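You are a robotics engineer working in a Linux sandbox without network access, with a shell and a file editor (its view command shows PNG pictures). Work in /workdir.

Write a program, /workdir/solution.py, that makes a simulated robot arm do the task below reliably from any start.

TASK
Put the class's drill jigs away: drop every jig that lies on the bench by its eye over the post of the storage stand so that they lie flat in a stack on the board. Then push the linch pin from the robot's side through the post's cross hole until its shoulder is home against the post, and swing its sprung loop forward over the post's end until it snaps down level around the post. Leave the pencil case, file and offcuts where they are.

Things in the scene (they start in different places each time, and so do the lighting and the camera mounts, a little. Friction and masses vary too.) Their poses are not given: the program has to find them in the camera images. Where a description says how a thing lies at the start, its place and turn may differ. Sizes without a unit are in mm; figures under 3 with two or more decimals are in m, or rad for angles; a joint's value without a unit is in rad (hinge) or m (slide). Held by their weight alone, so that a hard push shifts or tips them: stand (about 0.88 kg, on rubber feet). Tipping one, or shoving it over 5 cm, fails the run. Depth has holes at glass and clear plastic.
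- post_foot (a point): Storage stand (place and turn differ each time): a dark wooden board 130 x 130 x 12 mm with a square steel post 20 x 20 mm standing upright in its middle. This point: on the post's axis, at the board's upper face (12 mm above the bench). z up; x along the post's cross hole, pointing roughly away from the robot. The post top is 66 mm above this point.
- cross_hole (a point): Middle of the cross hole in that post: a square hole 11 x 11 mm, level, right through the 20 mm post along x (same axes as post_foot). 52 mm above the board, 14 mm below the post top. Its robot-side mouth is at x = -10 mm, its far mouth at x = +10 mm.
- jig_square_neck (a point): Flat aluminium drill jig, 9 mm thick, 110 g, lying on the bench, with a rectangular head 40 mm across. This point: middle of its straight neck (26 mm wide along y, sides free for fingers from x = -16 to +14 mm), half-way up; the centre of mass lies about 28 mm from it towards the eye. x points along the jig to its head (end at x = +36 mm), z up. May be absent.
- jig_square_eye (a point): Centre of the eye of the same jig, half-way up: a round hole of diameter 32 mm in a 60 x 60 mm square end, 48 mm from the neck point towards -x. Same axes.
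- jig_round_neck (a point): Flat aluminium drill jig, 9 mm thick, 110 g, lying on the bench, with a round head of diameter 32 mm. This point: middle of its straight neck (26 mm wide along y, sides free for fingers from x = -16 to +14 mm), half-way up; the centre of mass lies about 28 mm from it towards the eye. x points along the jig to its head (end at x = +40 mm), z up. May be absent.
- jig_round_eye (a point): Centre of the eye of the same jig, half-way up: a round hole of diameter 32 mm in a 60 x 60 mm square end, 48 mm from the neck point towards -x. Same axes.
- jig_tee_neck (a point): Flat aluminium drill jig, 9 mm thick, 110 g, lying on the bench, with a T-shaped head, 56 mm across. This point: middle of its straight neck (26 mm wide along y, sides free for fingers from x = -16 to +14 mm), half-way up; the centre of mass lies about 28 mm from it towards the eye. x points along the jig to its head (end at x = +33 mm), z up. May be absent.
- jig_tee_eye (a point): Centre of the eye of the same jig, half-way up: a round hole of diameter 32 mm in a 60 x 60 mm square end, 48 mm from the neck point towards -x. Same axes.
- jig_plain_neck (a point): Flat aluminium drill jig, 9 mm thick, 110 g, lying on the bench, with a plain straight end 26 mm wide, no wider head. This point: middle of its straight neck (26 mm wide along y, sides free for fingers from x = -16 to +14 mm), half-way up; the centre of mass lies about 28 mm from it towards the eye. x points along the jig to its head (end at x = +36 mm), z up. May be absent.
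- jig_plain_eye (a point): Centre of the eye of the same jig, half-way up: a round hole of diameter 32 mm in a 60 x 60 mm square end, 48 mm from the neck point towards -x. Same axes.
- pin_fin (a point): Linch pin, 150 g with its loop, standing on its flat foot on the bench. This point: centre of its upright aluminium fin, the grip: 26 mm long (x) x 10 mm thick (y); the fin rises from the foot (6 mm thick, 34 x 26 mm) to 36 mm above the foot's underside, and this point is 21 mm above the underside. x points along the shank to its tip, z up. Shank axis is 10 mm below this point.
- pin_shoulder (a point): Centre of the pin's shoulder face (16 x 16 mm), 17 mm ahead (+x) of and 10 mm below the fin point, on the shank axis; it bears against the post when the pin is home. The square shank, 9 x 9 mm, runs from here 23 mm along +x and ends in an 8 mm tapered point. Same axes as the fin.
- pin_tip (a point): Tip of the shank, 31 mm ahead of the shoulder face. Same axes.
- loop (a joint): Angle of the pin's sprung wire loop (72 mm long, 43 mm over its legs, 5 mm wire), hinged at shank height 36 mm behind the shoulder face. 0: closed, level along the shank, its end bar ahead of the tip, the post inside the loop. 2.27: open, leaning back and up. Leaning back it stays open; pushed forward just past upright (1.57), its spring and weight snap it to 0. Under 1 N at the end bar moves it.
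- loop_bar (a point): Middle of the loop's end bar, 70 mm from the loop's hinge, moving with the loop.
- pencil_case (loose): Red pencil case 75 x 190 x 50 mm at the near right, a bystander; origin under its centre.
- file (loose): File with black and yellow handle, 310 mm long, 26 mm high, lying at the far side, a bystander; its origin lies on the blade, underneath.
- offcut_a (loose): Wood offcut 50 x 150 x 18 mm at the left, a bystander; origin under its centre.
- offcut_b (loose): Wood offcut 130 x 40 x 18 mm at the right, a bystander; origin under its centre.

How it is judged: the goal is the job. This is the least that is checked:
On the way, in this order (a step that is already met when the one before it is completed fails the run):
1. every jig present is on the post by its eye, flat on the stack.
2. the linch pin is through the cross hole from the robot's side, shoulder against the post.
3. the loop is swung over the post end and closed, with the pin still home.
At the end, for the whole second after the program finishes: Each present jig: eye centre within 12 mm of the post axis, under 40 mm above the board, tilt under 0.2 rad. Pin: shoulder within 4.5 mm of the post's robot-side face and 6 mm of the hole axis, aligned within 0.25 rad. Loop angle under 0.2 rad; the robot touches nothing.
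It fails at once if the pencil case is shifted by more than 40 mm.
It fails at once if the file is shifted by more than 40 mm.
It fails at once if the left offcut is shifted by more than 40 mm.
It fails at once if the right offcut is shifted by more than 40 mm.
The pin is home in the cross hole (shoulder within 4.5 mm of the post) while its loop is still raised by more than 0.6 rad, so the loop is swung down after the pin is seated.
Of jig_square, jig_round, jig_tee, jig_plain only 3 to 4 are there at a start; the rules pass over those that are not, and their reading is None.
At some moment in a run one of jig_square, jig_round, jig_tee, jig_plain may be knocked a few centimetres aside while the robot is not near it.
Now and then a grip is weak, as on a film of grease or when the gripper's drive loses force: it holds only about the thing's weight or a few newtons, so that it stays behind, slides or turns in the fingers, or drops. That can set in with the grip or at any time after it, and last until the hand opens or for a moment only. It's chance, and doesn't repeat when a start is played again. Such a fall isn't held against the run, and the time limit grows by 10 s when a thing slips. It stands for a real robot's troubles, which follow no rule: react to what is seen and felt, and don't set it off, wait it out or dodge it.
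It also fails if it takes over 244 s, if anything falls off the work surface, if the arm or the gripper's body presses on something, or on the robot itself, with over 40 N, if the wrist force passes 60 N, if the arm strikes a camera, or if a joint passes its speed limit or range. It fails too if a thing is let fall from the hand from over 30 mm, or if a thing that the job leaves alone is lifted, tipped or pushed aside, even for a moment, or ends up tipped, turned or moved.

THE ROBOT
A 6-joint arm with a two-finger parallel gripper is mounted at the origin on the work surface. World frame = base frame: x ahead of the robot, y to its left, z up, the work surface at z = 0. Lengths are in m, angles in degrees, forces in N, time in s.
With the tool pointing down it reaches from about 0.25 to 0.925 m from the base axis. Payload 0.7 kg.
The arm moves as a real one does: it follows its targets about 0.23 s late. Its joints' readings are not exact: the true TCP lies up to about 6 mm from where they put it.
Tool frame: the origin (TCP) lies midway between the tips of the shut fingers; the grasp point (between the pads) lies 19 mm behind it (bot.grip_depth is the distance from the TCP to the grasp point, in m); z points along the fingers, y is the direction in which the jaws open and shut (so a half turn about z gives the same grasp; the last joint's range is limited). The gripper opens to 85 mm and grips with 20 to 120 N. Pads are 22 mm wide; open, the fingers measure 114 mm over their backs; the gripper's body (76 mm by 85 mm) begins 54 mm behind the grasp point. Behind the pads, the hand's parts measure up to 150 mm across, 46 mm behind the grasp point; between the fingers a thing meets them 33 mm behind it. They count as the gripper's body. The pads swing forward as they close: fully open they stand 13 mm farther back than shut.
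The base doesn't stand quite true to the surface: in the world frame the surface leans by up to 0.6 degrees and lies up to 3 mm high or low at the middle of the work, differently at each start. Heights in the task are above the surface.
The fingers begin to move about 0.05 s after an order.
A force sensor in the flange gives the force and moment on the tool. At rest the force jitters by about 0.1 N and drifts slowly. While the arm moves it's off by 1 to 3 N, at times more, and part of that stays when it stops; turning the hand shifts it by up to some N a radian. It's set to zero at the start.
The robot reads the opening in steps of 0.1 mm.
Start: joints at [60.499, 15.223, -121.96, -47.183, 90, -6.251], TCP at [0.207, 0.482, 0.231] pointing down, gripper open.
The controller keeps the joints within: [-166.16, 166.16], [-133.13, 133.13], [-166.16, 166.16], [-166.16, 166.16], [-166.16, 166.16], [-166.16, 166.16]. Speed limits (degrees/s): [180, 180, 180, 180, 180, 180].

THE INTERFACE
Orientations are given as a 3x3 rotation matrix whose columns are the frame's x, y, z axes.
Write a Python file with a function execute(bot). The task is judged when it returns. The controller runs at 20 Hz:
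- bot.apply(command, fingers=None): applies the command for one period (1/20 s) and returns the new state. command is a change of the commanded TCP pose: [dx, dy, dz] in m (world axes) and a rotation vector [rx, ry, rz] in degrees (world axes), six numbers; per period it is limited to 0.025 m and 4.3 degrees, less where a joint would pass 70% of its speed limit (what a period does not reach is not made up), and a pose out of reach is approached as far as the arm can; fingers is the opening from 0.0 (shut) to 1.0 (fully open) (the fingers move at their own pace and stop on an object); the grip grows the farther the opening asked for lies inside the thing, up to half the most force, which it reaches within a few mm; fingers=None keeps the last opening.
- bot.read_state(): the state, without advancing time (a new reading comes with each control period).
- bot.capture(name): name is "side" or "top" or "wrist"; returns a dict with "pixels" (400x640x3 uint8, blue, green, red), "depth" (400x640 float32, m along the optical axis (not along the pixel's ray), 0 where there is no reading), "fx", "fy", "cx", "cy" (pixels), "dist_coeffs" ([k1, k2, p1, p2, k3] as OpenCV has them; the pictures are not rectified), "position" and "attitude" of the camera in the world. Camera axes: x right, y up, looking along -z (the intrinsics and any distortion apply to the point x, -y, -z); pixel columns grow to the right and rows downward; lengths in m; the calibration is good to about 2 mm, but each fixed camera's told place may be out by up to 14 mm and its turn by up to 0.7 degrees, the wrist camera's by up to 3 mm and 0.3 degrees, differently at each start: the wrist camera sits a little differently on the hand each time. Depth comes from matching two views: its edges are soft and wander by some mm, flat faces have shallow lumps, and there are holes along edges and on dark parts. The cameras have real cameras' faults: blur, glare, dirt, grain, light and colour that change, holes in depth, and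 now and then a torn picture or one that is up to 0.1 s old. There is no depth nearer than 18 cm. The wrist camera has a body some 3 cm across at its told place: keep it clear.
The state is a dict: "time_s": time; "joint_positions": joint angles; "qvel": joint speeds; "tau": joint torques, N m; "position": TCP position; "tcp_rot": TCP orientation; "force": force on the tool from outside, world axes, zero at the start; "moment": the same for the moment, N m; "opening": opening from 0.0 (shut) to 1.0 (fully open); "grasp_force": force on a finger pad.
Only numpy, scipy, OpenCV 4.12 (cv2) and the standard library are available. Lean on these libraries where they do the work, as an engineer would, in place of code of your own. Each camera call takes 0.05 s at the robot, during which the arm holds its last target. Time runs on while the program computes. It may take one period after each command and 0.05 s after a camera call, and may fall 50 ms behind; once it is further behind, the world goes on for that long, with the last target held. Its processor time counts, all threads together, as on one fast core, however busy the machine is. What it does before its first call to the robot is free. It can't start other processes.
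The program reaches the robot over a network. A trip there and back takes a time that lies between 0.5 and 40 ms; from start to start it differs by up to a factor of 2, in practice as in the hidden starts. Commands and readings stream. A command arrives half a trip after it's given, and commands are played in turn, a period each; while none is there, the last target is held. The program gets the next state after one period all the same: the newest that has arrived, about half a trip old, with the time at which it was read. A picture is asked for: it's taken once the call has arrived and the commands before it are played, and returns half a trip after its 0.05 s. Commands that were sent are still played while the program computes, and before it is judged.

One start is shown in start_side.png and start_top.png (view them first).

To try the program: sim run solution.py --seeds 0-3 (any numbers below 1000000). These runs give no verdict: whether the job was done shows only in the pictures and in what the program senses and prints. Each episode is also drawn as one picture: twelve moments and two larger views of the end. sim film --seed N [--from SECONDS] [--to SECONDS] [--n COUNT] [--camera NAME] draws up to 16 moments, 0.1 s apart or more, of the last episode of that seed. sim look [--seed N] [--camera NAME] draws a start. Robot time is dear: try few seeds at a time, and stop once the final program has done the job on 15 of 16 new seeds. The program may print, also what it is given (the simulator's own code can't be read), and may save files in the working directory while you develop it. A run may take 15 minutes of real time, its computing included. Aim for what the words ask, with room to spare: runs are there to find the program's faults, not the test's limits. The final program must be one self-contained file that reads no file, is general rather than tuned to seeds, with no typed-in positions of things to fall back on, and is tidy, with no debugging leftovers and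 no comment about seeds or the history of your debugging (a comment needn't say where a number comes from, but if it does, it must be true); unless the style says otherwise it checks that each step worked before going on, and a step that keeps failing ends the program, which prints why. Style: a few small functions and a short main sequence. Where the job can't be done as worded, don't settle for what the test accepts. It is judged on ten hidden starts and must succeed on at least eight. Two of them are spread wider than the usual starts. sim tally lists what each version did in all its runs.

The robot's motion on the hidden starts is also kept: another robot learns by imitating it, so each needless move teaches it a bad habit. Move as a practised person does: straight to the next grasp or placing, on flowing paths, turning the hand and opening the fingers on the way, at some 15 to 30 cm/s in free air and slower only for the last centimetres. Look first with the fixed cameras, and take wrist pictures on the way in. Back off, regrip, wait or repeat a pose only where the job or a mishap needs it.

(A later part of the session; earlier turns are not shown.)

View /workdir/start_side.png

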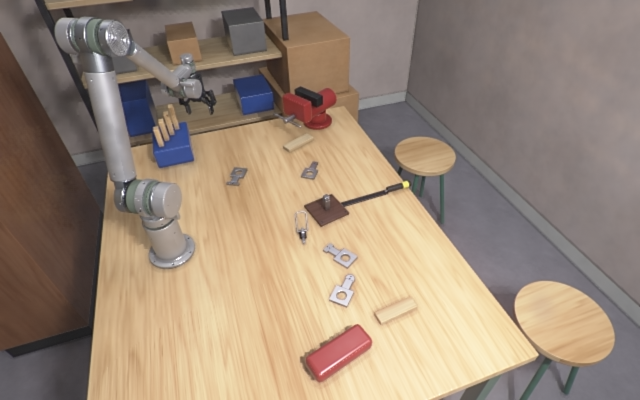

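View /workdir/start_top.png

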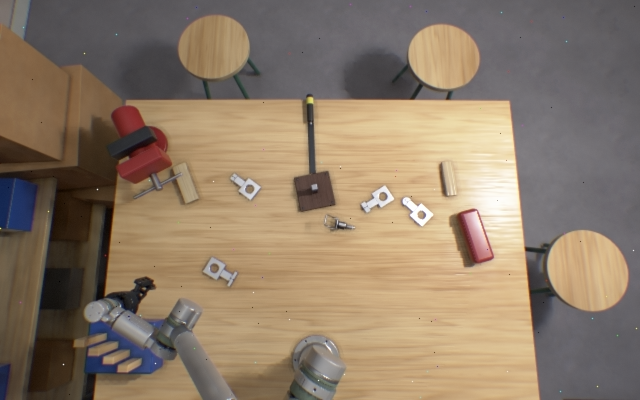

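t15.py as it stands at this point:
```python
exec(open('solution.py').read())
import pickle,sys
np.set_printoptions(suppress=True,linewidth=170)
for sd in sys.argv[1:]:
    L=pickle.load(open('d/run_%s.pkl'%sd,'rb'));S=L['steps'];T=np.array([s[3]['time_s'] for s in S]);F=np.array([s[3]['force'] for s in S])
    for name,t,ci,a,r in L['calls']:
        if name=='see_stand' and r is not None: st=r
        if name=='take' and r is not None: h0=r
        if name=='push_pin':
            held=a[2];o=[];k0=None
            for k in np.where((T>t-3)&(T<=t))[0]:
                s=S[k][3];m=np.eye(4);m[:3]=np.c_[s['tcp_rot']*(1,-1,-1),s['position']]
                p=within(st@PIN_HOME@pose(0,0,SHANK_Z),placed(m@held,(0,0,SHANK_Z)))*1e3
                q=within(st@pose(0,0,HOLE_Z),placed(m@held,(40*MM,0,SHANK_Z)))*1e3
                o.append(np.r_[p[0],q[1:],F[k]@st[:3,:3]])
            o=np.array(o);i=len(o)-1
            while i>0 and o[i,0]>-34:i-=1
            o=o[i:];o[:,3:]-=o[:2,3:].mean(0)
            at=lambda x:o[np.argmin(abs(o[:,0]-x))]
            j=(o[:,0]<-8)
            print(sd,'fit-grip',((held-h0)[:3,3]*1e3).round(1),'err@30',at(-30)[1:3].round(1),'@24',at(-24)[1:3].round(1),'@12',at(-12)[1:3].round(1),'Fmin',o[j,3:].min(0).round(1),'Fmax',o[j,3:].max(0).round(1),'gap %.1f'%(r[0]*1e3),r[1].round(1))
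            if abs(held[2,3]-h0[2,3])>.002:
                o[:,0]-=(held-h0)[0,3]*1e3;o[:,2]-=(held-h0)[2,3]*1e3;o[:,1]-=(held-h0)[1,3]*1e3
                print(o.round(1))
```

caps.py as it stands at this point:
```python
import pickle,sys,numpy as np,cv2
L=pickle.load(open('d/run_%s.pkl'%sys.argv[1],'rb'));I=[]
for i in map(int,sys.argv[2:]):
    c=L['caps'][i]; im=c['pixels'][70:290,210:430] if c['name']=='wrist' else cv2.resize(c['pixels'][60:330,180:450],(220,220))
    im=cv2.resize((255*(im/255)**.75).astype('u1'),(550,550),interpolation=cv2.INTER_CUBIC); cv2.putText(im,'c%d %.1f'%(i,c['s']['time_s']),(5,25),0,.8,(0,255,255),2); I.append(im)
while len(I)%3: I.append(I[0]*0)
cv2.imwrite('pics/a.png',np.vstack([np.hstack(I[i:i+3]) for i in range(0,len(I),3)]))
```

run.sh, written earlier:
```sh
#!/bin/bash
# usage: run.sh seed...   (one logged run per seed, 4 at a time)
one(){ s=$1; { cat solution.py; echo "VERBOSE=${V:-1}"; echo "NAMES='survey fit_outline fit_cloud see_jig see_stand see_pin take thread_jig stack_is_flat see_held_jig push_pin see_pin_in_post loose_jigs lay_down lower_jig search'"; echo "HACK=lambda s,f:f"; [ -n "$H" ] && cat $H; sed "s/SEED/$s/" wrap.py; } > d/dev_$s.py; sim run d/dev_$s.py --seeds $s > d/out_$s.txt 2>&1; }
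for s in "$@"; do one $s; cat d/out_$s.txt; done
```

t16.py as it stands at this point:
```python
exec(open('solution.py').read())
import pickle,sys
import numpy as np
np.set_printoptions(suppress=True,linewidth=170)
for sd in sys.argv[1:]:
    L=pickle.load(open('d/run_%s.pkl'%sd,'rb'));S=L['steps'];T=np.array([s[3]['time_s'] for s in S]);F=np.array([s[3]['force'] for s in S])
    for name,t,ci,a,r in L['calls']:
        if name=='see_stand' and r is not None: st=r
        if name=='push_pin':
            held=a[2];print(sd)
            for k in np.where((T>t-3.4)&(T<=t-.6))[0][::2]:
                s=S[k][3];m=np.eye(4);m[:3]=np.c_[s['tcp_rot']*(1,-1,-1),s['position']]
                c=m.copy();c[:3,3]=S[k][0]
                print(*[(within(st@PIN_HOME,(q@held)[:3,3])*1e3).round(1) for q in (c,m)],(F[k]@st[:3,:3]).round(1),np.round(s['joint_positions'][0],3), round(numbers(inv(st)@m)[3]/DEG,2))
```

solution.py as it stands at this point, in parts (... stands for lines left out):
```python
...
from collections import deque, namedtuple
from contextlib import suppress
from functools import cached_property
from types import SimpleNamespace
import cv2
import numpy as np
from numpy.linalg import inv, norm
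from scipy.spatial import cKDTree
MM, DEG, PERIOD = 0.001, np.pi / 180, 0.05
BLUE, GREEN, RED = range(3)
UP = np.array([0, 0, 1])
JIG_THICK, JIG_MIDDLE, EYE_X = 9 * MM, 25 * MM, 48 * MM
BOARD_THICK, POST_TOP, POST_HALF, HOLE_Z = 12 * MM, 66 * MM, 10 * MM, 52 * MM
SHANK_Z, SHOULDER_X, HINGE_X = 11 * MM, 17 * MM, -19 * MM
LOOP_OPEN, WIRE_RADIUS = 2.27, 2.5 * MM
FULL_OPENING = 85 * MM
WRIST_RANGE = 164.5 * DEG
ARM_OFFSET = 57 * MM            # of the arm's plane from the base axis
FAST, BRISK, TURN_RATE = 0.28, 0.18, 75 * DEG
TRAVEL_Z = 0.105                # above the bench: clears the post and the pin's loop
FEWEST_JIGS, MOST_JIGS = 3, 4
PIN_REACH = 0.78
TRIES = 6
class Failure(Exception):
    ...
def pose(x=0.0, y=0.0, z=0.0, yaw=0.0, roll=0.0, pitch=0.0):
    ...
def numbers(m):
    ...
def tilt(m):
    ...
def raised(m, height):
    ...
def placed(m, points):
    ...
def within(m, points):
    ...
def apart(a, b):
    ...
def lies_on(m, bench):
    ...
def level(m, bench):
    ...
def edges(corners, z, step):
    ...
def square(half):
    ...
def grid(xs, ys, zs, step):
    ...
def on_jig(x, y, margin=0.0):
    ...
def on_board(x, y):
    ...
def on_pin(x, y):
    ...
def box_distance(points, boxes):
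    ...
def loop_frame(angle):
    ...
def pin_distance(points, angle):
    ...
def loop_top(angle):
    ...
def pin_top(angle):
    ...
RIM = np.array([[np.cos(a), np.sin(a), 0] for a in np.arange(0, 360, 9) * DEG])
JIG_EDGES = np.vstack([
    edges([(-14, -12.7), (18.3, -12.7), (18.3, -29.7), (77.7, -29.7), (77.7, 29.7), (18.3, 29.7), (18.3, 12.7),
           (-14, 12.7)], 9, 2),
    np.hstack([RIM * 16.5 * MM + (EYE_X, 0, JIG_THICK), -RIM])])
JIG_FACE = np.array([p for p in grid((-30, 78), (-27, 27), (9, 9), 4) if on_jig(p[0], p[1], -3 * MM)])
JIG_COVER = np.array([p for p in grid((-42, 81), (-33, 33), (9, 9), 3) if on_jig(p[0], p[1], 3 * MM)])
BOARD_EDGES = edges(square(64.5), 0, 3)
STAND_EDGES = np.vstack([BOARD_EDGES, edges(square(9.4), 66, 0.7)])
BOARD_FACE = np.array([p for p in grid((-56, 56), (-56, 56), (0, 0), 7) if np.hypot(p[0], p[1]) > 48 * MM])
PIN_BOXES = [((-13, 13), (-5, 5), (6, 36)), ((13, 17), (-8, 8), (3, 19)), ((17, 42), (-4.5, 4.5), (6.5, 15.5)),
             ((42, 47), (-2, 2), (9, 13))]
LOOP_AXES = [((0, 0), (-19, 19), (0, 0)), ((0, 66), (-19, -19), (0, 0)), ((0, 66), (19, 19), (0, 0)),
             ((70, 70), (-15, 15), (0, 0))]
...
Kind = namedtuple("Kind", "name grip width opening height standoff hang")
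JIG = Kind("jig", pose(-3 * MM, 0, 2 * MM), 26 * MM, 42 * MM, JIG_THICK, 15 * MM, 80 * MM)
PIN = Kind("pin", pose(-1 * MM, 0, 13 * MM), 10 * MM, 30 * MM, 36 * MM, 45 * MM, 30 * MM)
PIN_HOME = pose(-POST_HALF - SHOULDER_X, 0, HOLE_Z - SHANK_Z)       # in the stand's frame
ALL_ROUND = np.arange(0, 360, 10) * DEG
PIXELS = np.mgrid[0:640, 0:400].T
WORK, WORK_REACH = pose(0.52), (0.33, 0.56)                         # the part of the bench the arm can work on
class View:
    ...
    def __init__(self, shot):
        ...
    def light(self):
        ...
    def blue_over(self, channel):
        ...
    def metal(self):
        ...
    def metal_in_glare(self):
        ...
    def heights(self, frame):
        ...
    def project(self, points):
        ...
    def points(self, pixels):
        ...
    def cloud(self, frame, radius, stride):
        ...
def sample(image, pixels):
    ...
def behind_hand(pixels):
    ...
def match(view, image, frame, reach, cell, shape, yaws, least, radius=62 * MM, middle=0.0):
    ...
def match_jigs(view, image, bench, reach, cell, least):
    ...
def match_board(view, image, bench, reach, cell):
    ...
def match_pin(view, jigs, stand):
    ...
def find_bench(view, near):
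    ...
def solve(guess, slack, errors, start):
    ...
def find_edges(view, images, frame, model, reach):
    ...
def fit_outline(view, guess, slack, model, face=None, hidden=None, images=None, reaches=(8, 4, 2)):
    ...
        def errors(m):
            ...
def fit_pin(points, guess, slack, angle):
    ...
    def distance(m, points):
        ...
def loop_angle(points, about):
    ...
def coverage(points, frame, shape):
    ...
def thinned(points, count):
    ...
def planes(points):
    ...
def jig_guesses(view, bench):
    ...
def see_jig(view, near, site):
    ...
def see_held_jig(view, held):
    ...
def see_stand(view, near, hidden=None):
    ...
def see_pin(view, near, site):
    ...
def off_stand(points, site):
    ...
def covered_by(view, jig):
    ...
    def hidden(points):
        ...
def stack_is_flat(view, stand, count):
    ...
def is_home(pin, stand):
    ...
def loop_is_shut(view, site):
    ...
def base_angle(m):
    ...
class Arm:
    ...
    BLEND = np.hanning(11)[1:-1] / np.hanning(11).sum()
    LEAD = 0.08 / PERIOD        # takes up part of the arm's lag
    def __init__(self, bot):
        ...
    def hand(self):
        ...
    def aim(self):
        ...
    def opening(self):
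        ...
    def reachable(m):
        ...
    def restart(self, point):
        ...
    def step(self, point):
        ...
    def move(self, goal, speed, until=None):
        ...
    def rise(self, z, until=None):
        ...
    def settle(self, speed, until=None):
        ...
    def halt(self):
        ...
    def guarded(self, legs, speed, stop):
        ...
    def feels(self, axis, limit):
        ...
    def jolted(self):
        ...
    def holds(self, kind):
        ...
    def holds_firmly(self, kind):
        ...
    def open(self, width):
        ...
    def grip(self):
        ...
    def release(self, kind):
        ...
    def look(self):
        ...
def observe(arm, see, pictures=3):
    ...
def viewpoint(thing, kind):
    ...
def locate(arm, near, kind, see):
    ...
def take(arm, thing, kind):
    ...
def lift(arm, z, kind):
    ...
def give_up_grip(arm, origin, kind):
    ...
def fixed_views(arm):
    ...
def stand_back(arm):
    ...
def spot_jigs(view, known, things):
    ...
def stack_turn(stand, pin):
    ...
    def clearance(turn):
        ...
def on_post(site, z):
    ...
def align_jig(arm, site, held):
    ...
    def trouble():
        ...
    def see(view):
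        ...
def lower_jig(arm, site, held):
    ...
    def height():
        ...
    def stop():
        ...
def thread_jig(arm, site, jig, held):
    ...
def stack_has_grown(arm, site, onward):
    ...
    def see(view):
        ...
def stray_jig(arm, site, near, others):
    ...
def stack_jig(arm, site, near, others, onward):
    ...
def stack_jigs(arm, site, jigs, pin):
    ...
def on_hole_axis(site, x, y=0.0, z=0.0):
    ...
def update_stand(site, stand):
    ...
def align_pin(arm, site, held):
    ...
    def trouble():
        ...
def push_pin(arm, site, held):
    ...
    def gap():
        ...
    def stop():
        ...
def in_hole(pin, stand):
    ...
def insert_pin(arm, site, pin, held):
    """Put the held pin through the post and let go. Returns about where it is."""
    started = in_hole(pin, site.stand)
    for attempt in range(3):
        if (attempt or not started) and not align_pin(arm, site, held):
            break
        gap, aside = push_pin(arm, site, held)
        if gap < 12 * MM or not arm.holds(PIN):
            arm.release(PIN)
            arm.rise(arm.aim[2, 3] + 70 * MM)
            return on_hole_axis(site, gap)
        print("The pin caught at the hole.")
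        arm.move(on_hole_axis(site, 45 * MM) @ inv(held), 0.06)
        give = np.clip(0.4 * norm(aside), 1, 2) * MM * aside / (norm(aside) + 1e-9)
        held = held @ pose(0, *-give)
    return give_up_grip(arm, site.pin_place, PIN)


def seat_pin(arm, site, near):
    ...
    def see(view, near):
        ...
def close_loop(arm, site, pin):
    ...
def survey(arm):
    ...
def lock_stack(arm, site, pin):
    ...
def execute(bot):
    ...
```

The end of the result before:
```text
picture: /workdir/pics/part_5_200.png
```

```bash
cd /workdir && sim film --seed 200 --from 41 --to 52 --n 16 --camera wrist; sim film --seed 200 --from 52 --to 61.8 --n 16 --camera wrist;  sim film --seed 200 --from 59.5 --to 61.8 --n 12 --camera side
```

```text
picture: /workdir/pics/part_6_200.png
picture: /workdir/pics/part_7_200.png
picture: /workdir/pics/part_8_200.png
```

View /workdir/pics/part_6_200.png

View /workdir/pics/part_7_200.png

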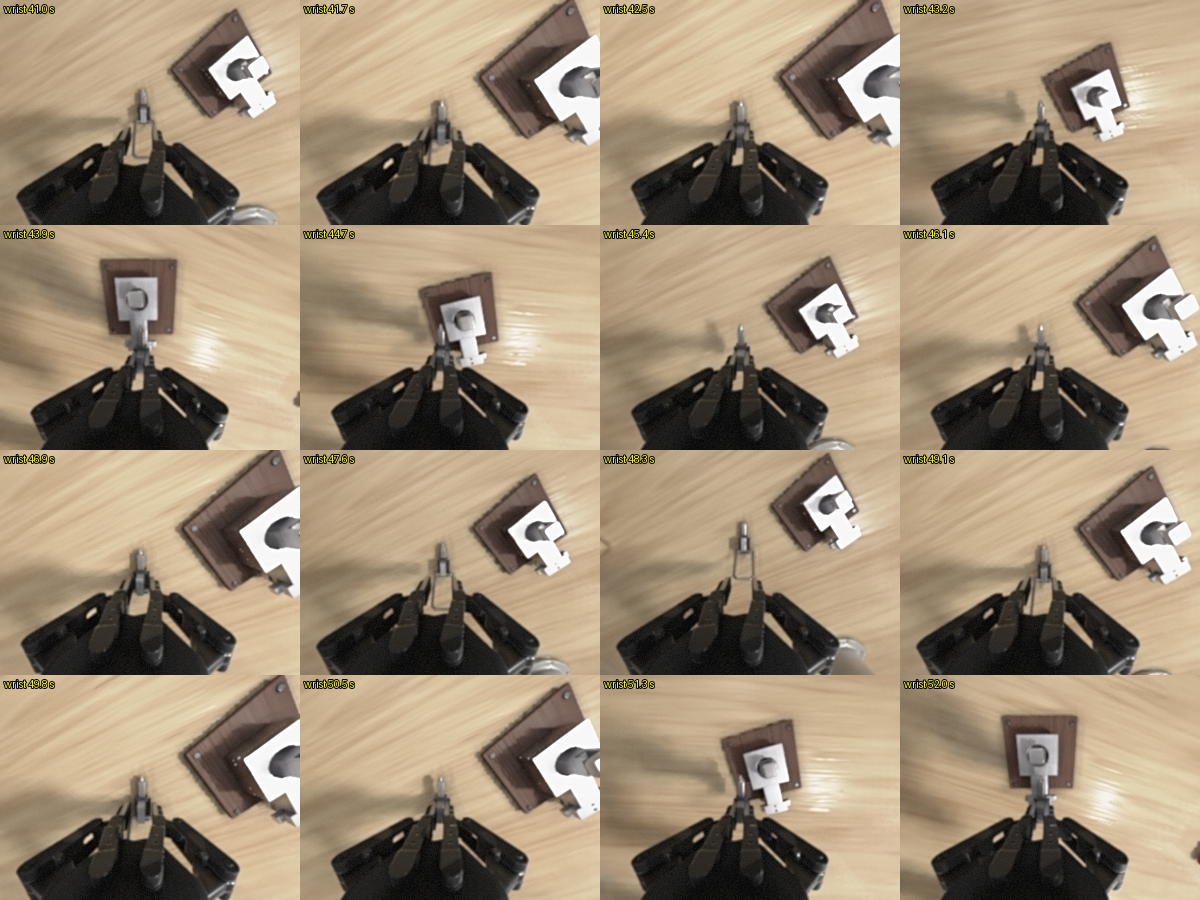

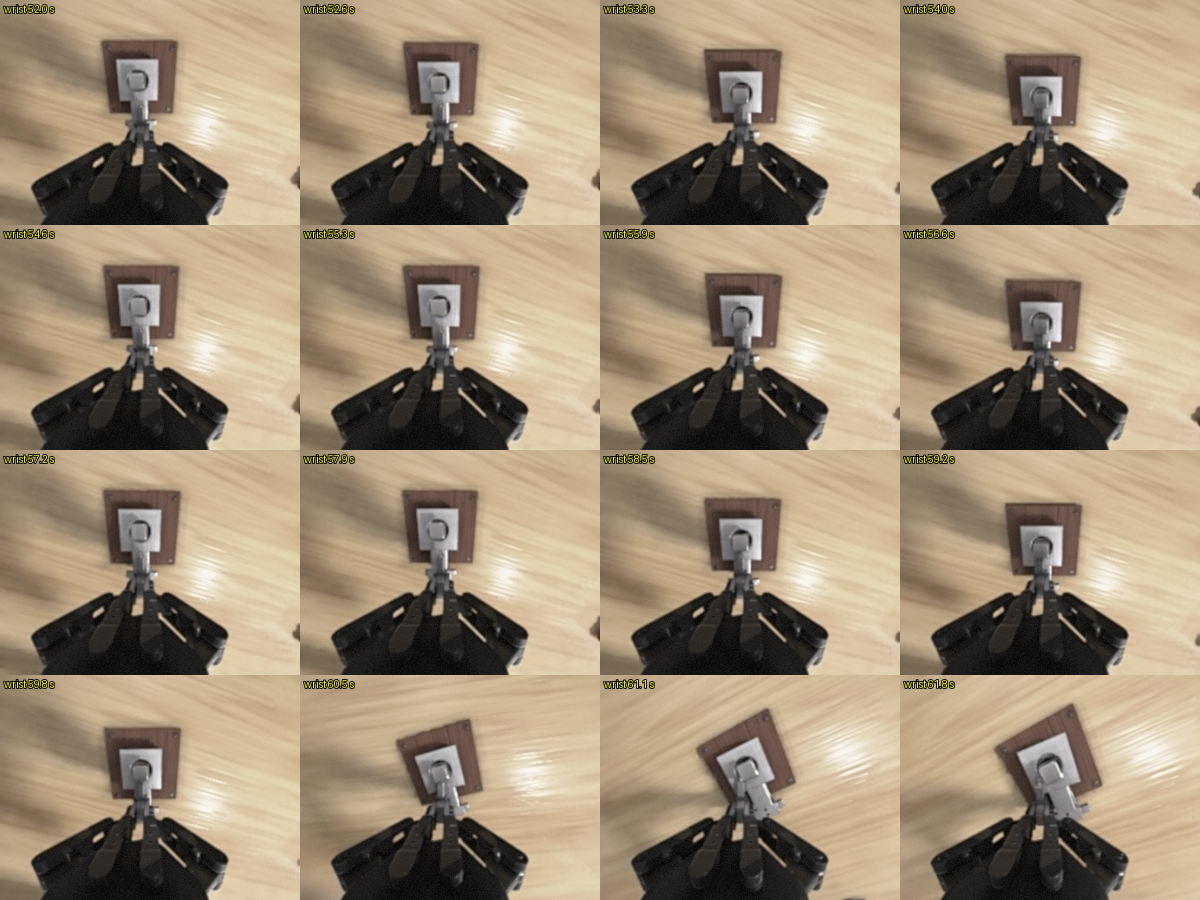

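```bash
cd /workdir && python3 - <<'E'
exec(open('ed.py').read())
rep('''        arm.move(on_hole_axis(site, 45 * MM) @ inv(held), 0.06)
''','''        arm.move(on_hole_axis(site, 46 * MM) @ inv(held), 0.06)
        arm.settle(0.02)
''')
save()
E
V=1 ./run.sh 200 | grep -v "c[0-9]* \(see_jig\|lower\|thread\|stack_is\|is_home\|cover\)"; python3 t15.py 200 | grep fit-grip; sim film --seed 203 --from 0 --to 30 --n 16 --camera wrist
```

```text
seed 200: ran (59.23 s, 0.36 s of it while the program computed)
  peaks (forces smoothed over 0.04 s; joint_speed as a share of its limit): {'wrist_N': 14.81, 'joint_speed': 0.59}
  printed:
      0.32 c2 survey ([456.0, -44.0, 12.0, 20.0, -0.0, 0.0], ([531.0, 256.0, 0.0, 0.0, -0.0, 0.0], [552.5, -356.6, 0.0, 20.0, -0.0, 0.0], [379.2, 404.1, 0.0, -140.0, -0.0, 0.0], [368.5, -348.6, 0.0, 20.0, -0.0, 0.0]), [447.7, 112.0, 0.0, -30.0, -0.0, 0.0]) 303ms
      2.67 c3 fit_outline ([381.5, 412.3, -4.7, -134.7, -1.2, -0.3], 1.00) 21ms
      7.53 c4 fit_outline ([383.5, 412.6, -4.6, -134.8, -0.4, -0.2], 0.99) 23ms
      9.03 c4 take [4.3, 0.0, -3.5, 0.0, -0.0, 0.0] 34ms
     12.50 c5 fit_outline ([408.7, -57.6, 94.3, 10.7, 0.9, -0.5], 0.99) 21ms
     12.50 c5 see_held_jig [408.7, -57.6, 94.3, 10.7, 0.9, -0.5] 22ms
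     12.50 c5 fit_outline ([462.7, -30.2, 9.0, 18.6, 0.1, 0.2], 0.52) 15ms
     12.50 c5 fit_outline ([463.0, -30.4, 8.8, 19.1, 0.1, 0.2], 0.86) 14ms
     12.50 c5 see_stand [463.0, -30.4, 8.8, 19.1, 0.1, 0.2] 58ms
     17.23 c7 fit_outline ([537.9, 267.9, -3.7, 5.0, 0.9, 0.3], 0.98) 21ms
     18.73 c7 take [2.2, 2.2, -3.2, 0.0, -0.0, 0.0] 33ms
     21.28 c8 fit_outline ([420.4, -43.4, 91.3, 18.7, 1.4, -0.6], 0.91) 16ms
     21.28 c8 see_held_jig [420.4, -43.4, 91.3, 18.7, 1.4, -0.6] 16ms
     21.28 c8 fit_outline ([463.1, -30.3, 9.0, 18.7, 0.1, 0.2], 0.65) 14ms
     21.28 c8 fit_outline ([463.5, -30.4, 8.6, 18.6, 0.1, 0.2], 0.84) 15ms
     21.28 c8 see_stand [463.5, -30.4, 8.6, 18.6, 0.1, 0.2] 49ms
     25.30 c10 fit_outline ([374.1, -336.5, -3.4, 23.2, 0.5, 0.3], 1.00) 16ms
     26.80 c10 take [2.6, 2.6, -3.2, 0.0, -0.0, 0.0] 34ms
     29.21 c11 fit_outline ([420.6, -45.9, 92.5, 18.1, 1.4, -1.2], 0.93) 16ms
     29.21 c11 see_held_jig [420.6, -45.9, 92.5, 18.1, 1.4, -1.2] 17ms
     29.21 c11 fit_outline ([463.3, -30.3, 9.0, 18.7, 0.1, 0.2], 0.64) 12ms
     29.21 c11 fit_outline ([463.1, -30.3, 8.7, 18.5, 0.1, 0.2], 0.73) 11ms
     29.21 c11 see_stand [463.1, -30.3, 8.7, 18.5, 0.1, 0.2] 44ms
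     33.18 c13 fit_outline ([558.3, -342.0, -2.6, 22.0, 0.6, 0.2], 1.00) 14ms
     34.68 c13 take [2.4, 2.5, -3.3, 0.0, -0.0, 0.0] 33ms
     37.15 c14 fit_outline ([420.7, -45.7, 91.6, 18.2, 1.9, -1.1], 0.93) 20ms
     37.15 c14 see_held_jig [420.7, -45.7, 91.6, 18.2, 1.9, -1.1] 20ms
     37.15 c14 fit_outline ([463.2, -30.3, 9.0, 18.7, 0.1, 0.2], 0.65) 13ms
     37.15 c14 fit_outline ([463.1, -29.7, 8.9, 18.7, 0.1, 0.2], 0.75) 13ms
     37.15 c14 see_stand [463.1, -29.7, 8.9, 18.7, 0.1, 0.2] 53ms
     40.52 c16 fit_pin ([456.4, 127.1, -3.6, -22.1, -0.1, -0.1], 2.26) 63ms
     40.52 c16 see_pin [456.4, 127.1, -3.6, -22.1, -0.1, 0.1] 98ms
     42.38 c16 take [0.5, 2.4, -13.9, 0.0, -0.0, 0.0] 45ms
     44.44 c17 fit_outline ([464.0, -29.7, 8.9, 18.5, 0.1, 0.2], 0.27) 11ms
     44.44 c17 fit_outline ([463.3, -30.0, 8.6, 19.1, 0.2, 0.2], 0.77) 15ms
     44.44 c17 see_stand [463.3, -30.0, 8.6, 19.1, 0.2, 0.2] 51ms
     45.94 c17 push_pin (0.02, .) 29ms
    The pin caught at the hole.
     47.55 c18 fit_outline ([463.5, -29.1, 8.8, 18.8, 0.1, 0.2], 0.27) 11ms
     47.55 c18 fit_outline ([463.0, -29.5, 8.4, 19.1, 0.2, 0.2], 0.75) 14ms
     47.55 c18 see_stand [463.0, -29.5, 8.4, 19.1, 0.2, 0.2] 49ms
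     49.05 c18 push_pin (0.02, .) 28ms
    The pin caught at the hole.
     50.67 c19 fit_outline ([464.8, -28.6, 8.9, 18.3, 0.2, 0.2], 0.30) 15ms
     50.67 c19 fit_outline ([464.7, -28.7, 8.7, 18.4, 0.2, 0.2], 0.74) 16ms
     50.67 c19 see_stand [464.7, -28.7, 8.7, 18.4, 0.2, 0.2] 55ms
     53.47 c19 push_pin (-0.00, .) 62ms
     54.02 c19 insert_pin [442.0, -36.4, 49.7, 18.4, 0.2, 0.2] 475ms
     54.83 c20 fit_outline ([469.3, -27.1, 9.1, 18.6, 0.1, 0.2], 0.80) 12ms
     54.83 c20 fit_outline ([468.5, -26.9, 9.3, 18.4, 0.2, 0.2], 0.74) 15ms
     54.83 c20 see_stand [468.5, -26.9, 9.3, 18.4, 0.2, 0.2] 54ms
     54.91 c20 fit_pin ([443.7, -36.0, 47.1, 17.8, 0.5, -4.3], 2.23) 54ms
     54.91 c20 see_pin [443.7, -36.0, 47.1, 17.8, 0.5, -4.3] 83ms
     57.87 c21 fit_outline ([469.5, -27.4, 9.2, 18.3, 0.1, 0.2], 0.78) 13ms
     57.87 c21 fit_outline ([469.7, -27.0, 9.3, 18.8, 0.1, 0.2], 0.83) 17ms
     57.87 c21 see_stand [469.7, -27.0, 9.3, 18.8, 0.1, 0.2] 55ms
     57.93 c21 fit_pin ([444.0, -35.7, 47.5, 19.6, 0.8, -5.2], -0.01) 57ms
     57.93 c21 loop_is_shut True 114ms
    Done: 4 jigs stacked, pin home, loop shut.
seed 200 drawn, picture: /workdir/pics/film_64_200.png
1 run
200 fit-grip [0. 0. 0.] err@30 [0.3 0. ] @24 [ 0.7 -1.2] @12 [ 0.7 -1.2] Fmin [-5.4 -2.3 -0.7] Fmax [0.3 0.3 0.9] gap 23.4 [1.4 0.7]
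200 fit-grip [ 0.  -0.9 -0.4] err@30 [ 0.2 -0. ] @24 [ 0.4 -1.2] @12 [ 0.4 -1.2] Fmin [-7.8 -1.4 -0.5] Fmax [0.9 0.4 3.8] gap 23.8 [-3.1  3.2]
200 fit-grip [ 0.   0.4 -1.7] err@30 [0.2 0. ] @24 [ 0.6 -1. ] @12 [ 0.5 -0.3] Fmin [-1.8 -1.5 -7. ] Fmax [0.5 0.5 0.5] gap -3.0 [ -1.  -51.2]
picture: /workdir/pics/part_9_203.png
```

```bash
cd /workdir && sed -i "s/np.round(s\['joint_positions'\]\[0\],3), round(numbers(inv(st)@m)\[3\]\/DEG,2)/np.round(s['joint_positions'],2), (numbers(inv(st)@m)[3:]\/DEG).round(2)/; s/t-3.4/t-2.2/; s/t-.6/t/" t16.py; python3 t16.py 200 108; python3 caps.py 200 17 18 19
```

View /workdir/pics/part_9_203.png

```text
200
[-67.5  -5.4   9.3] [-43.3  24.   11.3] [-0.1 -0.2 -2.3] [ -13.25   35.39 -152.77  -98.43   89.97  -24.13] [-8.25 -0.41 -0.35]
[-54.7  -5.5   9.3] [-56.2   8.4  11.1] [-1.6 -0.2 -2. ] [ -16.24   35.54 -153.53  -99.23   89.98  -31.02] [-4.36 -0.35 -0.25]
[-44.7  -3.5   9.3] [-60.5   0.3  10.5] [-1.3  0.6 -1.7] [ -17.61   35.54 -153.41  -98.94   89.99  -34.73] [-2.02 -0.24 -0.12]
[-44.2  -3.1   9.3] [-56.5  -3.    8.8] [-1.   0.6 -2.3] [ -17.68   35.52 -152.32  -97.51   90.04  -35.69] [-1.13 -0.01  0.1 ]
[-45.8  -3.1   9.3] [-50.2  -4.6   8.9] [-0.5  0.  -1.8] [ -17.34   35.36 -151.3   -96.41   90.07  -35.71] [-0.77 -0.03  0.01]
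[-46.   -3.1   9.3] [-47.3  -4.1   9.3] [-0.1  0.1 -1.5] [ -17.04   35.23 -150.92  -95.95   90.09  -35.62] [-0.55 -0.05 -0.03]
[-46.   -3.1   9.3] [-46.6  -3.5   9.5] [-0.4  0.3 -2.1] [ -16.91   35.17 -150.85  -95.82   90.1   -35.56] [-0.48 -0.04 -0.03]
[-45.8  -3.    8.9] [-46.1  -3.1   9.7] [-0.4  0.2 -2. ] [ -16.82   35.13 -150.83  -95.77   90.1   -35.52] [-0.43 -0.04 -0.05]
[-44.7  -2.4   7.2] [-45.9  -2.9   9.7] [-0.4  0.2 -2.1] [ -16.79   35.13 -150.81  -95.77   90.11  -35.51] [-0.41 -0.05 -0.06]
[-42.6  -1.4   4.1] [-45.5  -2.7   9.8] [-0.7  0.  -2.2] [ -16.73   35.13 -150.78  -95.77   90.11  -35.47] [-0.39 -0.06 -0.09]
[-40.4  -0.4   1. ] [-44.   -2.4   9.4] [-0.6  0.1 -2. ] [ -16.58   35.3  -150.7   -95.99   90.12  -35.39] [-0.32 -0.14 -0.2 ]
[-38.3   0.1  -0.4] [-42.2  -1.6   6.8] [-0.1 -0.  -1.5] [ -16.34   35.94 -150.56  -96.5    90.13  -35.27] [-0.2  -0.13 -0.22]
[-36.2   0.1  -0.4] [-40.6  -0.6   3.5] [-0.2  0.4 -1.5] [ -16.09   36.64 -150.37  -96.88   90.14  -35.12] [-0.09 -0.05 -0.12]
[-34.1   0.   -0. ] [-38.7   0.1   1.3] [ 0.   0.3 -1.5] [ -15.86   37.06 -150.12  -96.98   90.15  -34.97] [-0.02  0.   -0.06]
[-32.  -0.  -0.] [-36.1  -0.1   1.2] [-0.5  0.  -2.2] [ -15.67   37.18 -149.83  -96.98   90.15  -34.8 ] [ 0.  -0.1 -0.2]
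[-29.9  -0.   -0. ] [-33.9  -0.2   1. ] [-0.5  1.1 -1.5] [ -15.5    37.18 -149.51  -96.67   90.15  -34.63] [ 0.   -0.1  -0.21]
[-27.8  -0.   -0. ] [-32.2   0.1   0.4] [-0.1  0.2 -1.8] [ -15.33   37.18 -149.19  -96.24   90.15  -34.47] [ 0.   -0.04 -0.12]
[-25.7   0.    0. ] [-30.4   0.3  -0. ] [-0.3  0.5 -1.7] [ -15.17   37.18 -148.87  -95.83   90.15  -34.3 ] [ 0.    0.01 -0.05]
[-23.6   0.    0. ] [-28.5   0.4  -0.4] [-0.8  0.6 -1.6] [ -15.     37.18 -148.55  -95.44   90.15  -34.13] [0.   0.05 0.01]
[-21.5   0.    0. ] [-26.5   0.5  -0.8] [-0.7  0.8 -2.2] [ -14.84   37.18 -148.23  -95.06   90.16  -33.97] [0.   0.08 0.06]
[-19.2   0.    0. ] [-24.6   0.6  -1. ] [-0.3  0.4 -2. ] [ -14.68   37.17 -147.9   -94.69   90.16  -33.81] [-0.    0.1   0.09]
[-24.    0.7  -1.1] [-23.4   0.8  -1. ] [-0.7 -1.5 -1.6] [ -14.55   37.07 -147.66  -94.25   90.13  -33.63] [-0.05  0.13  0.19]
200
[-45.9  -1.4   0.9] [-45.4  -1.2   0.3] [ 0.4  0.3 -1.3] [ -16.42   37.49 -151.22  -98.53   90.17  -35.54] [-0.02  0.01 -0.1 ]
[-45.9  -2.    5. ] [-45.5  -1.1   0.3] [ 0.4  0.3 -1.5] [ -16.42   37.49 -151.23  -98.54   90.17  -35.55] [-0.01  0.02 -0.09]
[-45.9  -3.5   9.1] [-46.1  -0.8   0.2] [ 0.6  0.2 -2.1] [ -16.44   37.37 -151.23  -98.26   90.17  -35.58] [-0.    0.11  0.04]
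[-46.   -4.7  10.1] [-47.4  -0.6   2.6] [ 0.3  0.  -1.9] [ -16.52   36.6  -151.23  -97.26   90.17  -35.66] [0.   0.24 0.22]
[-46.   -4.7   9.3] [-48.1  -1.1   6.4] [ 0.1  0.5 -2.2] [ -16.64   35.68 -151.21  -96.35   90.17  -35.78] [-0.    0.23  0.2 ]
[-45.9  -4.5   9.1] [-47.1  -2.7   8.7] [-0.   0.3 -1.9] [ -16.75   35.2  -151.03  -95.88   90.17  -35.88] [-0.01  0.11  0.04]
[-45.9  -4.5   9.1] [-46.5  -3.5   9.3] [ 0.2  0.3 -1.9] [ -16.79   35.1  -150.91  -95.73   90.17  -35.91] [-0.02  0.07 -0.02]
[-45.7  -4.3   8.7] [-46.1  -3.9   9.3] [-0.   0.5 -2.4] [ -16.8    35.09 -150.84  -95.67   90.17  -35.92] [-0.01  0.06 -0.04]
[-44.5  -3.5   7. ] [-45.9  -4.    9.4] [-0.2  0.4 -2.3] [ -16.8    35.09 -150.81  -95.67   90.17  -35.92] [-0.01  0.04 -0.06]
[-42.6  -2.    4. ] [-45.7  -4.3   9.5] [-0.2  0.7 -2.1] [ -16.8    35.09 -150.78  -95.67   90.16  -35.92] [-0.01  0.01 -0.07]
[-40.4  -0.5   1. ] [-44.7  -4.9   9.3] [-0.3  0.3 -1.4] [ -16.8    35.25 -150.72  -95.94   90.16  -35.76] [-0.18 -0.08 -0.21]
[-38.3   0.1  -0.4] [-43.2  -4.2   6.7] [-0.3  0.3 -1. ] [ -16.58   35.89 -150.61  -96.49   90.16  -35.46] [-0.26 -0.09 -0.22]
[-36.2   0.2  -0.4] [-41.3  -2.4   3.4] [-0.   0.1 -1.7] [ -16.2    36.58 -150.46  -96.91   90.15  -35.15] [-0.19 -0.03 -0.12]
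[-34.1   0.   -0. ] [-39.2  -0.9   1.3] [-0.6  0.2 -1.6] [ -15.85   37.   -150.23  -97.03   90.14  -34.89] [-0.1   0.01 -0.05]
[-32.  -0.  -0.] [-36.3  -0.6   1.1] [-0.3  0.2 -1.5] [ -15.58   37.12 -149.94  -97.03   90.14  -34.68] [-0.04 -0.09 -0.19]
[-29.9  -0.   -0. ] [-34.   -0.4   1. ] [-0.5 -0.  -1.6] [ -15.37   37.12 -149.62  -96.74   90.14  -34.49] [-0.02 -0.11 -0.22]
[-27.8  -0.    0. ] [-32.2  -0.    0.4] [-0.6  0.1 -1.9] [ -15.18   37.12 -149.31  -96.31   90.14  -34.32] [-0.   -0.04 -0.12]
[-25.7   0.    0. ] [-30.4   0.2  -0. ] [-0.3 -0.  -1.5] [ -15.01   37.12 -148.99  -95.9    90.14  -34.15] [ 0.    0.01 -0.05]
[-23.6   0.    0. ] [-28.5   0.4  -0.4] [-0.1  0.4 -1.6] [ -14.84   37.12 -148.66  -95.51   90.14  -33.98] [0.   0.05 0.01]
[-21.5   0.    0. ] [-26.6   0.5  -0.8] [-0.4  0.2 -1.3] [ -14.68   37.12 -148.34  -95.13   90.14  -33.82] [0.   0.08 0.06]
[-19.2   0.    0. ] [-24.7   0.4  -1. ] [-0.8 -1.1 -1.6] [ -14.52   37.11 -148.02  -94.75   90.11  -33.65] [-0.01  0.07  0.11]
[-24.1   0.4  -1. ] [-23.8   0.4  -1. ] [-8.5 -1.3  2.2] [ -14.39   37.01 -147.79  -94.3    89.99  -33.49] [-0.04  0.04  0.27]
200
[-36.2   0.2  -0.3] [-41.4  -2.    2.8] [ 0.1 -0.4 -1.3] [ -16.05   36.32 -150.19  -96.38   90.17  -34.5 ] [-0.   -0.02 -0.09]
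[-34.1   0.   -0. ] [-39.1  -0.7   1.2] [-0.7  0.  -1.6] [ -15.71   36.65 -149.95  -96.44   90.17  -34.14] [-0.02  0.   -0.06]
[-32.  -0.  -0.] [-36.1  -0.5   1.2] [-0.6 -0.2 -1.7] [ -15.46   36.74 -149.65  -96.44   90.18  -33.9 ] [-0.01 -0.11 -0.23]
[-29.9  -0.   -0. ] [-34.   -0.3   0.9] [-0.4  0.  -1.7] [ -15.27   36.74 -149.33  -96.08   90.18  -33.71] [-0.   -0.09 -0.2 ]
[-27.8  -0.   -0. ] [-32.2   0.    0.4] [ 0.1  0.8 -1.4] [ -15.09   36.74 -149.01  -95.65   90.18  -33.54] [ 0.   -0.03 -0.12]
[-25.7   0.    0. ] [-30.4   0.2   0. ] [-0.1 -0.3 -1.4] [ -14.92   36.74 -148.68  -95.25   90.18  -33.38] [ 0.    0.01 -0.05]
[-23.6   0.    0. ] [-28.4   0.4  -0.4] [-0.5  0.  -1.4] [ -14.76   36.74 -148.36  -94.87   90.18  -33.21] [0.   0.04 0.  ]
[-21.5   0.    0. ] [-26.5   0.5  -0.7] [-0.2  0.2 -1.5] [ -14.6    36.74 -148.04  -94.49   90.18  -33.05] [0.   0.07 0.05]
[-19.2   0.    0. ] [-24.6   0.6  -1. ] [ 0.1 -0.  -1.8] [ -14.45   36.74 -147.71  -94.12   90.18  -32.9 ] [0.   0.09 0.09]
[-16.2   0.    0. ] [-22.4   0.5  -0.7] [-0.1 -0.  -1.8] [ -14.29   36.68 -147.38  -93.75   90.18  -32.73] [-0.    0.08  0.07]
[-12.5   0.    0. ] [-19.9   0.5  -0.4] [-0.4  0.3 -3.4] [ -14.11   36.58 -147.02  -93.32   90.17  -32.55] [-0.01  0.06  0.04]
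[-8.5  0.   0. ] [-17.2   0.5  -0.3] [-0.7  0.1 -4.8] [ -13.9    36.51 -146.58  -92.8    90.17  -32.34] [-0.01  0.07  0.06]
[-5.1  0.   0. ] [-13.8   0.5  -0.2] [-1.4 -1.  -6.4] [ -13.66   36.47 -146.05  -92.22   90.17  -32.09] [-0.02  0.07  0.07]
[-2.8  0.   0. ] [-10.2   0.5  -0.2] [-2.2 -1.2 -7.4] [ -13.4    36.44 -145.5   -91.63   90.16  -31.83] [-0.02  0.06  0.07]
[-1.6  0.   0. ] [-6.9  0.4 -0.2] [-2.  -1.1 -9.1] [ -13.18   36.41 -145.    -91.12   90.16  -31.61] [-0.02  0.06  0.07]
[-0.7  0.   0. ] [-4.5  0.4 -0.2] [-2.4 -1.  -9.8] [ -13.01   36.4  -144.63  -90.74   90.16  -31.45] [-0.01  0.06  0.07]
[0.4 0.  0. ] [-2.9  0.6 -0.1] [ -2.6  -0.6 -10.4] [ -12.89   36.39 -144.39  -90.49   90.16  -31.34] [-0.    0.06  0.07]
[1.6 0.  0. ] [-1.7  0.7 -0.1] [ -2.5  -0.3 -11.1] [ -12.79   36.39 -144.2   -90.29   90.16  -31.25] [0.01 0.06 0.07]
[2.6 0.  0. ] [-0.3  0.8 -0.1] [ -1.3   0.1 -13.1] [ -12.7    36.39 -144.01  -90.11   90.19  -31.17] [0.02 0.08 0.05]
[3.1 0.  0. ] [ 1.   0.7 -0. ] [ -0.4   0.1 -14.8] [ -12.62   36.39 -143.82  -89.93   90.2   -31.09] [0.02 0.08 0.03]
[3.1 0.  0. ] [2.1 0.6 0.1] [ -0.2   0.2 -15. ] [ -12.56   36.39 -143.66  -89.82   90.2   -31.03] [ 0.02  0.05 -0.01]
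[3. 0. 0.] [2.8 0.5 0.1] [ -0.2   0.3 -14.4] [ -12.53   36.39 -143.57  -89.75   90.2   -30.99] [ 0.01  0.04 -0.03]
108
[-43.9  -3.3   6.4] [-45.4  -4.4  10. ] [ 0.3 -1.2 -1.9] [ -18.14   42.19 -110.88  -62.89   90.34  -37.04] [ 0.54 -0.03 -0.06]
[-42.1  -1.7   3.4] [-45.4  -4.3   8.8] [ 0.7 -1.6 -1.6] [ -18.14   42.31 -110.84  -62.89   90.34  -36.92] [0.41 0.02 0.01]
[-40.3  -0.4   0.9] [-45.4  -4.4   6.5] [ 0.8 -1.5 -1.9] [ -18.14   42.57 -110.79  -62.98   90.34  -36.68] [0.18 0.09 0.1 ]
[-38.4   0.2  -0.3] [-44.3  -4.4   4.2] [ 0.7 -1.8 -1.8] [ -18.08   42.91 -110.69  -63.3    90.34  -36.38] [-0.06  0.05  0.04]
[-36.3   0.2  -0.3] [-42.2  -2.8   2. ] [ 0.7 -1.5 -1.7] [ -17.86   43.24 -110.55  -63.5    90.36  -36.09] [-0.13  0.06  0.01]
[-34.1   0.   -0. ] [-39.7  -1.3   0.7] [ 0.6 -1.6 -2.1] [ -17.62   43.47 -110.34  -63.55   90.37  -35.87] [-0.1   0.04 -0.01]
[-32.  -0.  -0.] [-36.8  -0.7   0.7] [ 0.9 -1.5 -1.6] [ -17.42   43.62 -110.05  -63.55   90.37  -35.72] [-0.06 -0.04 -0.12]
[-29.9  -0.   -0. ] [-33.9  -0.6   1.2] [ 0.7 -1.2 -1.3] [ -17.27   43.72 -109.72  -63.48   90.37  -35.6 ] [-0.03 -0.13 -0.25]
[-27.8  -0.   -0. ] [-32.   -0.2   1. ] [ 0.2 -1.9 -1.7] [ -17.14   43.82 -109.4   -63.18   90.37  -35.48] [-0.01 -0.09 -0.19]
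[-25.7  -0.   -0. ] [-30.   -0.    0.8] [ 0.2 -1.6 -1.6] [ -17.02   43.93 -109.07  -62.92   90.37  -35.38] [-0.   -0.06 -0.15]
[-23.6  -0.   -0. ] [-28.    0.1   0.7] [ 0.  -1.2 -1.7] [ -16.91   44.05 -108.74  -62.67   90.37  -35.27] [-0.   -0.04 -0.12]
[-21.5  -0.   -0. ] [-26.    0.1   0.6] [-0.2 -1.4 -2.1] [ -16.8    44.16 -108.4   -62.42   90.37  -35.16] [ 0.   -0.03 -0.1 ]
[-19.2  -0.   -0. ] [-23.9   0.2   0.6] [ 0.4 -1.4 -2.2] [ -16.7    44.27 -108.07  -62.19   90.37  -35.05] [ 0.   -0.02 -0.09]
[-16.2  -0.   -0. ] [-21.8   0.2   0.5] [ 0.2 -1.7 -2.2] [ -16.59   44.38 -107.73  -61.95   90.37  -34.94] [-0.   -0.02 -0.09]
[-12.4  -0.   -0. ] [-19.4   0.2   0.5] [ 0.3 -1.3 -1.8] [ -16.47   44.51 -107.34  -61.69   90.37  -34.82] [-0.   -0.01 -0.08]
[-8.5 -0.  -0. ] [-16.5   0.2   0.5] [ 0.7 -1.2 -1.4] [ -16.32   44.67 -106.87  -61.37   90.37  -34.67] [-0.   -0.01 -0.08]
[-5.1 -0.  -0. ] [-13.    0.2   0.5] [ 0.3 -1.9 -2.1] [ -16.15   44.86 -106.31  -61.     90.37  -34.5 ] [-0.   -0.01 -0.08]
[-2.7 -0.  -0. ] [-9.3  0.2  0.5] [ 0.4 -1.2 -1.8] [ -15.97   45.06 -105.72  -60.62   90.37  -34.33] [ 0.   -0.01 -0.08]
[-1.6 -0.  -0. ] [-6.1  0.2  0.5] [ 0.8 -1.3 -2. ] [ -15.81   45.24 -105.19  -60.28   90.37  -34.17] [ 0.01 -0.01 -0.08]
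[-0.7 -0.  -0. ] [-3.7  0.2  0.5] [ 1.  -1.9 -1.7] [ -15.69   45.38 -104.8   -60.02   90.37  -34.06] [ 0.01 -0.01 -0.08]
[ 0.5 -0.  -0. ] [-2.1  0.2  0.5] [ 0.6 -1.8 -2.1] [ -15.61   45.47 -104.54  -59.84   90.37  -33.98] [ 0.01 -0.01 -0.07]
[ 1.6 -0.  -0. ] [-1.   0.2  0.4] [-3.6 -1.3 -1.1] [ -15.56   45.53 -104.34  -59.69   90.36  -33.91] [-0.   -0.01 -0.04]
```

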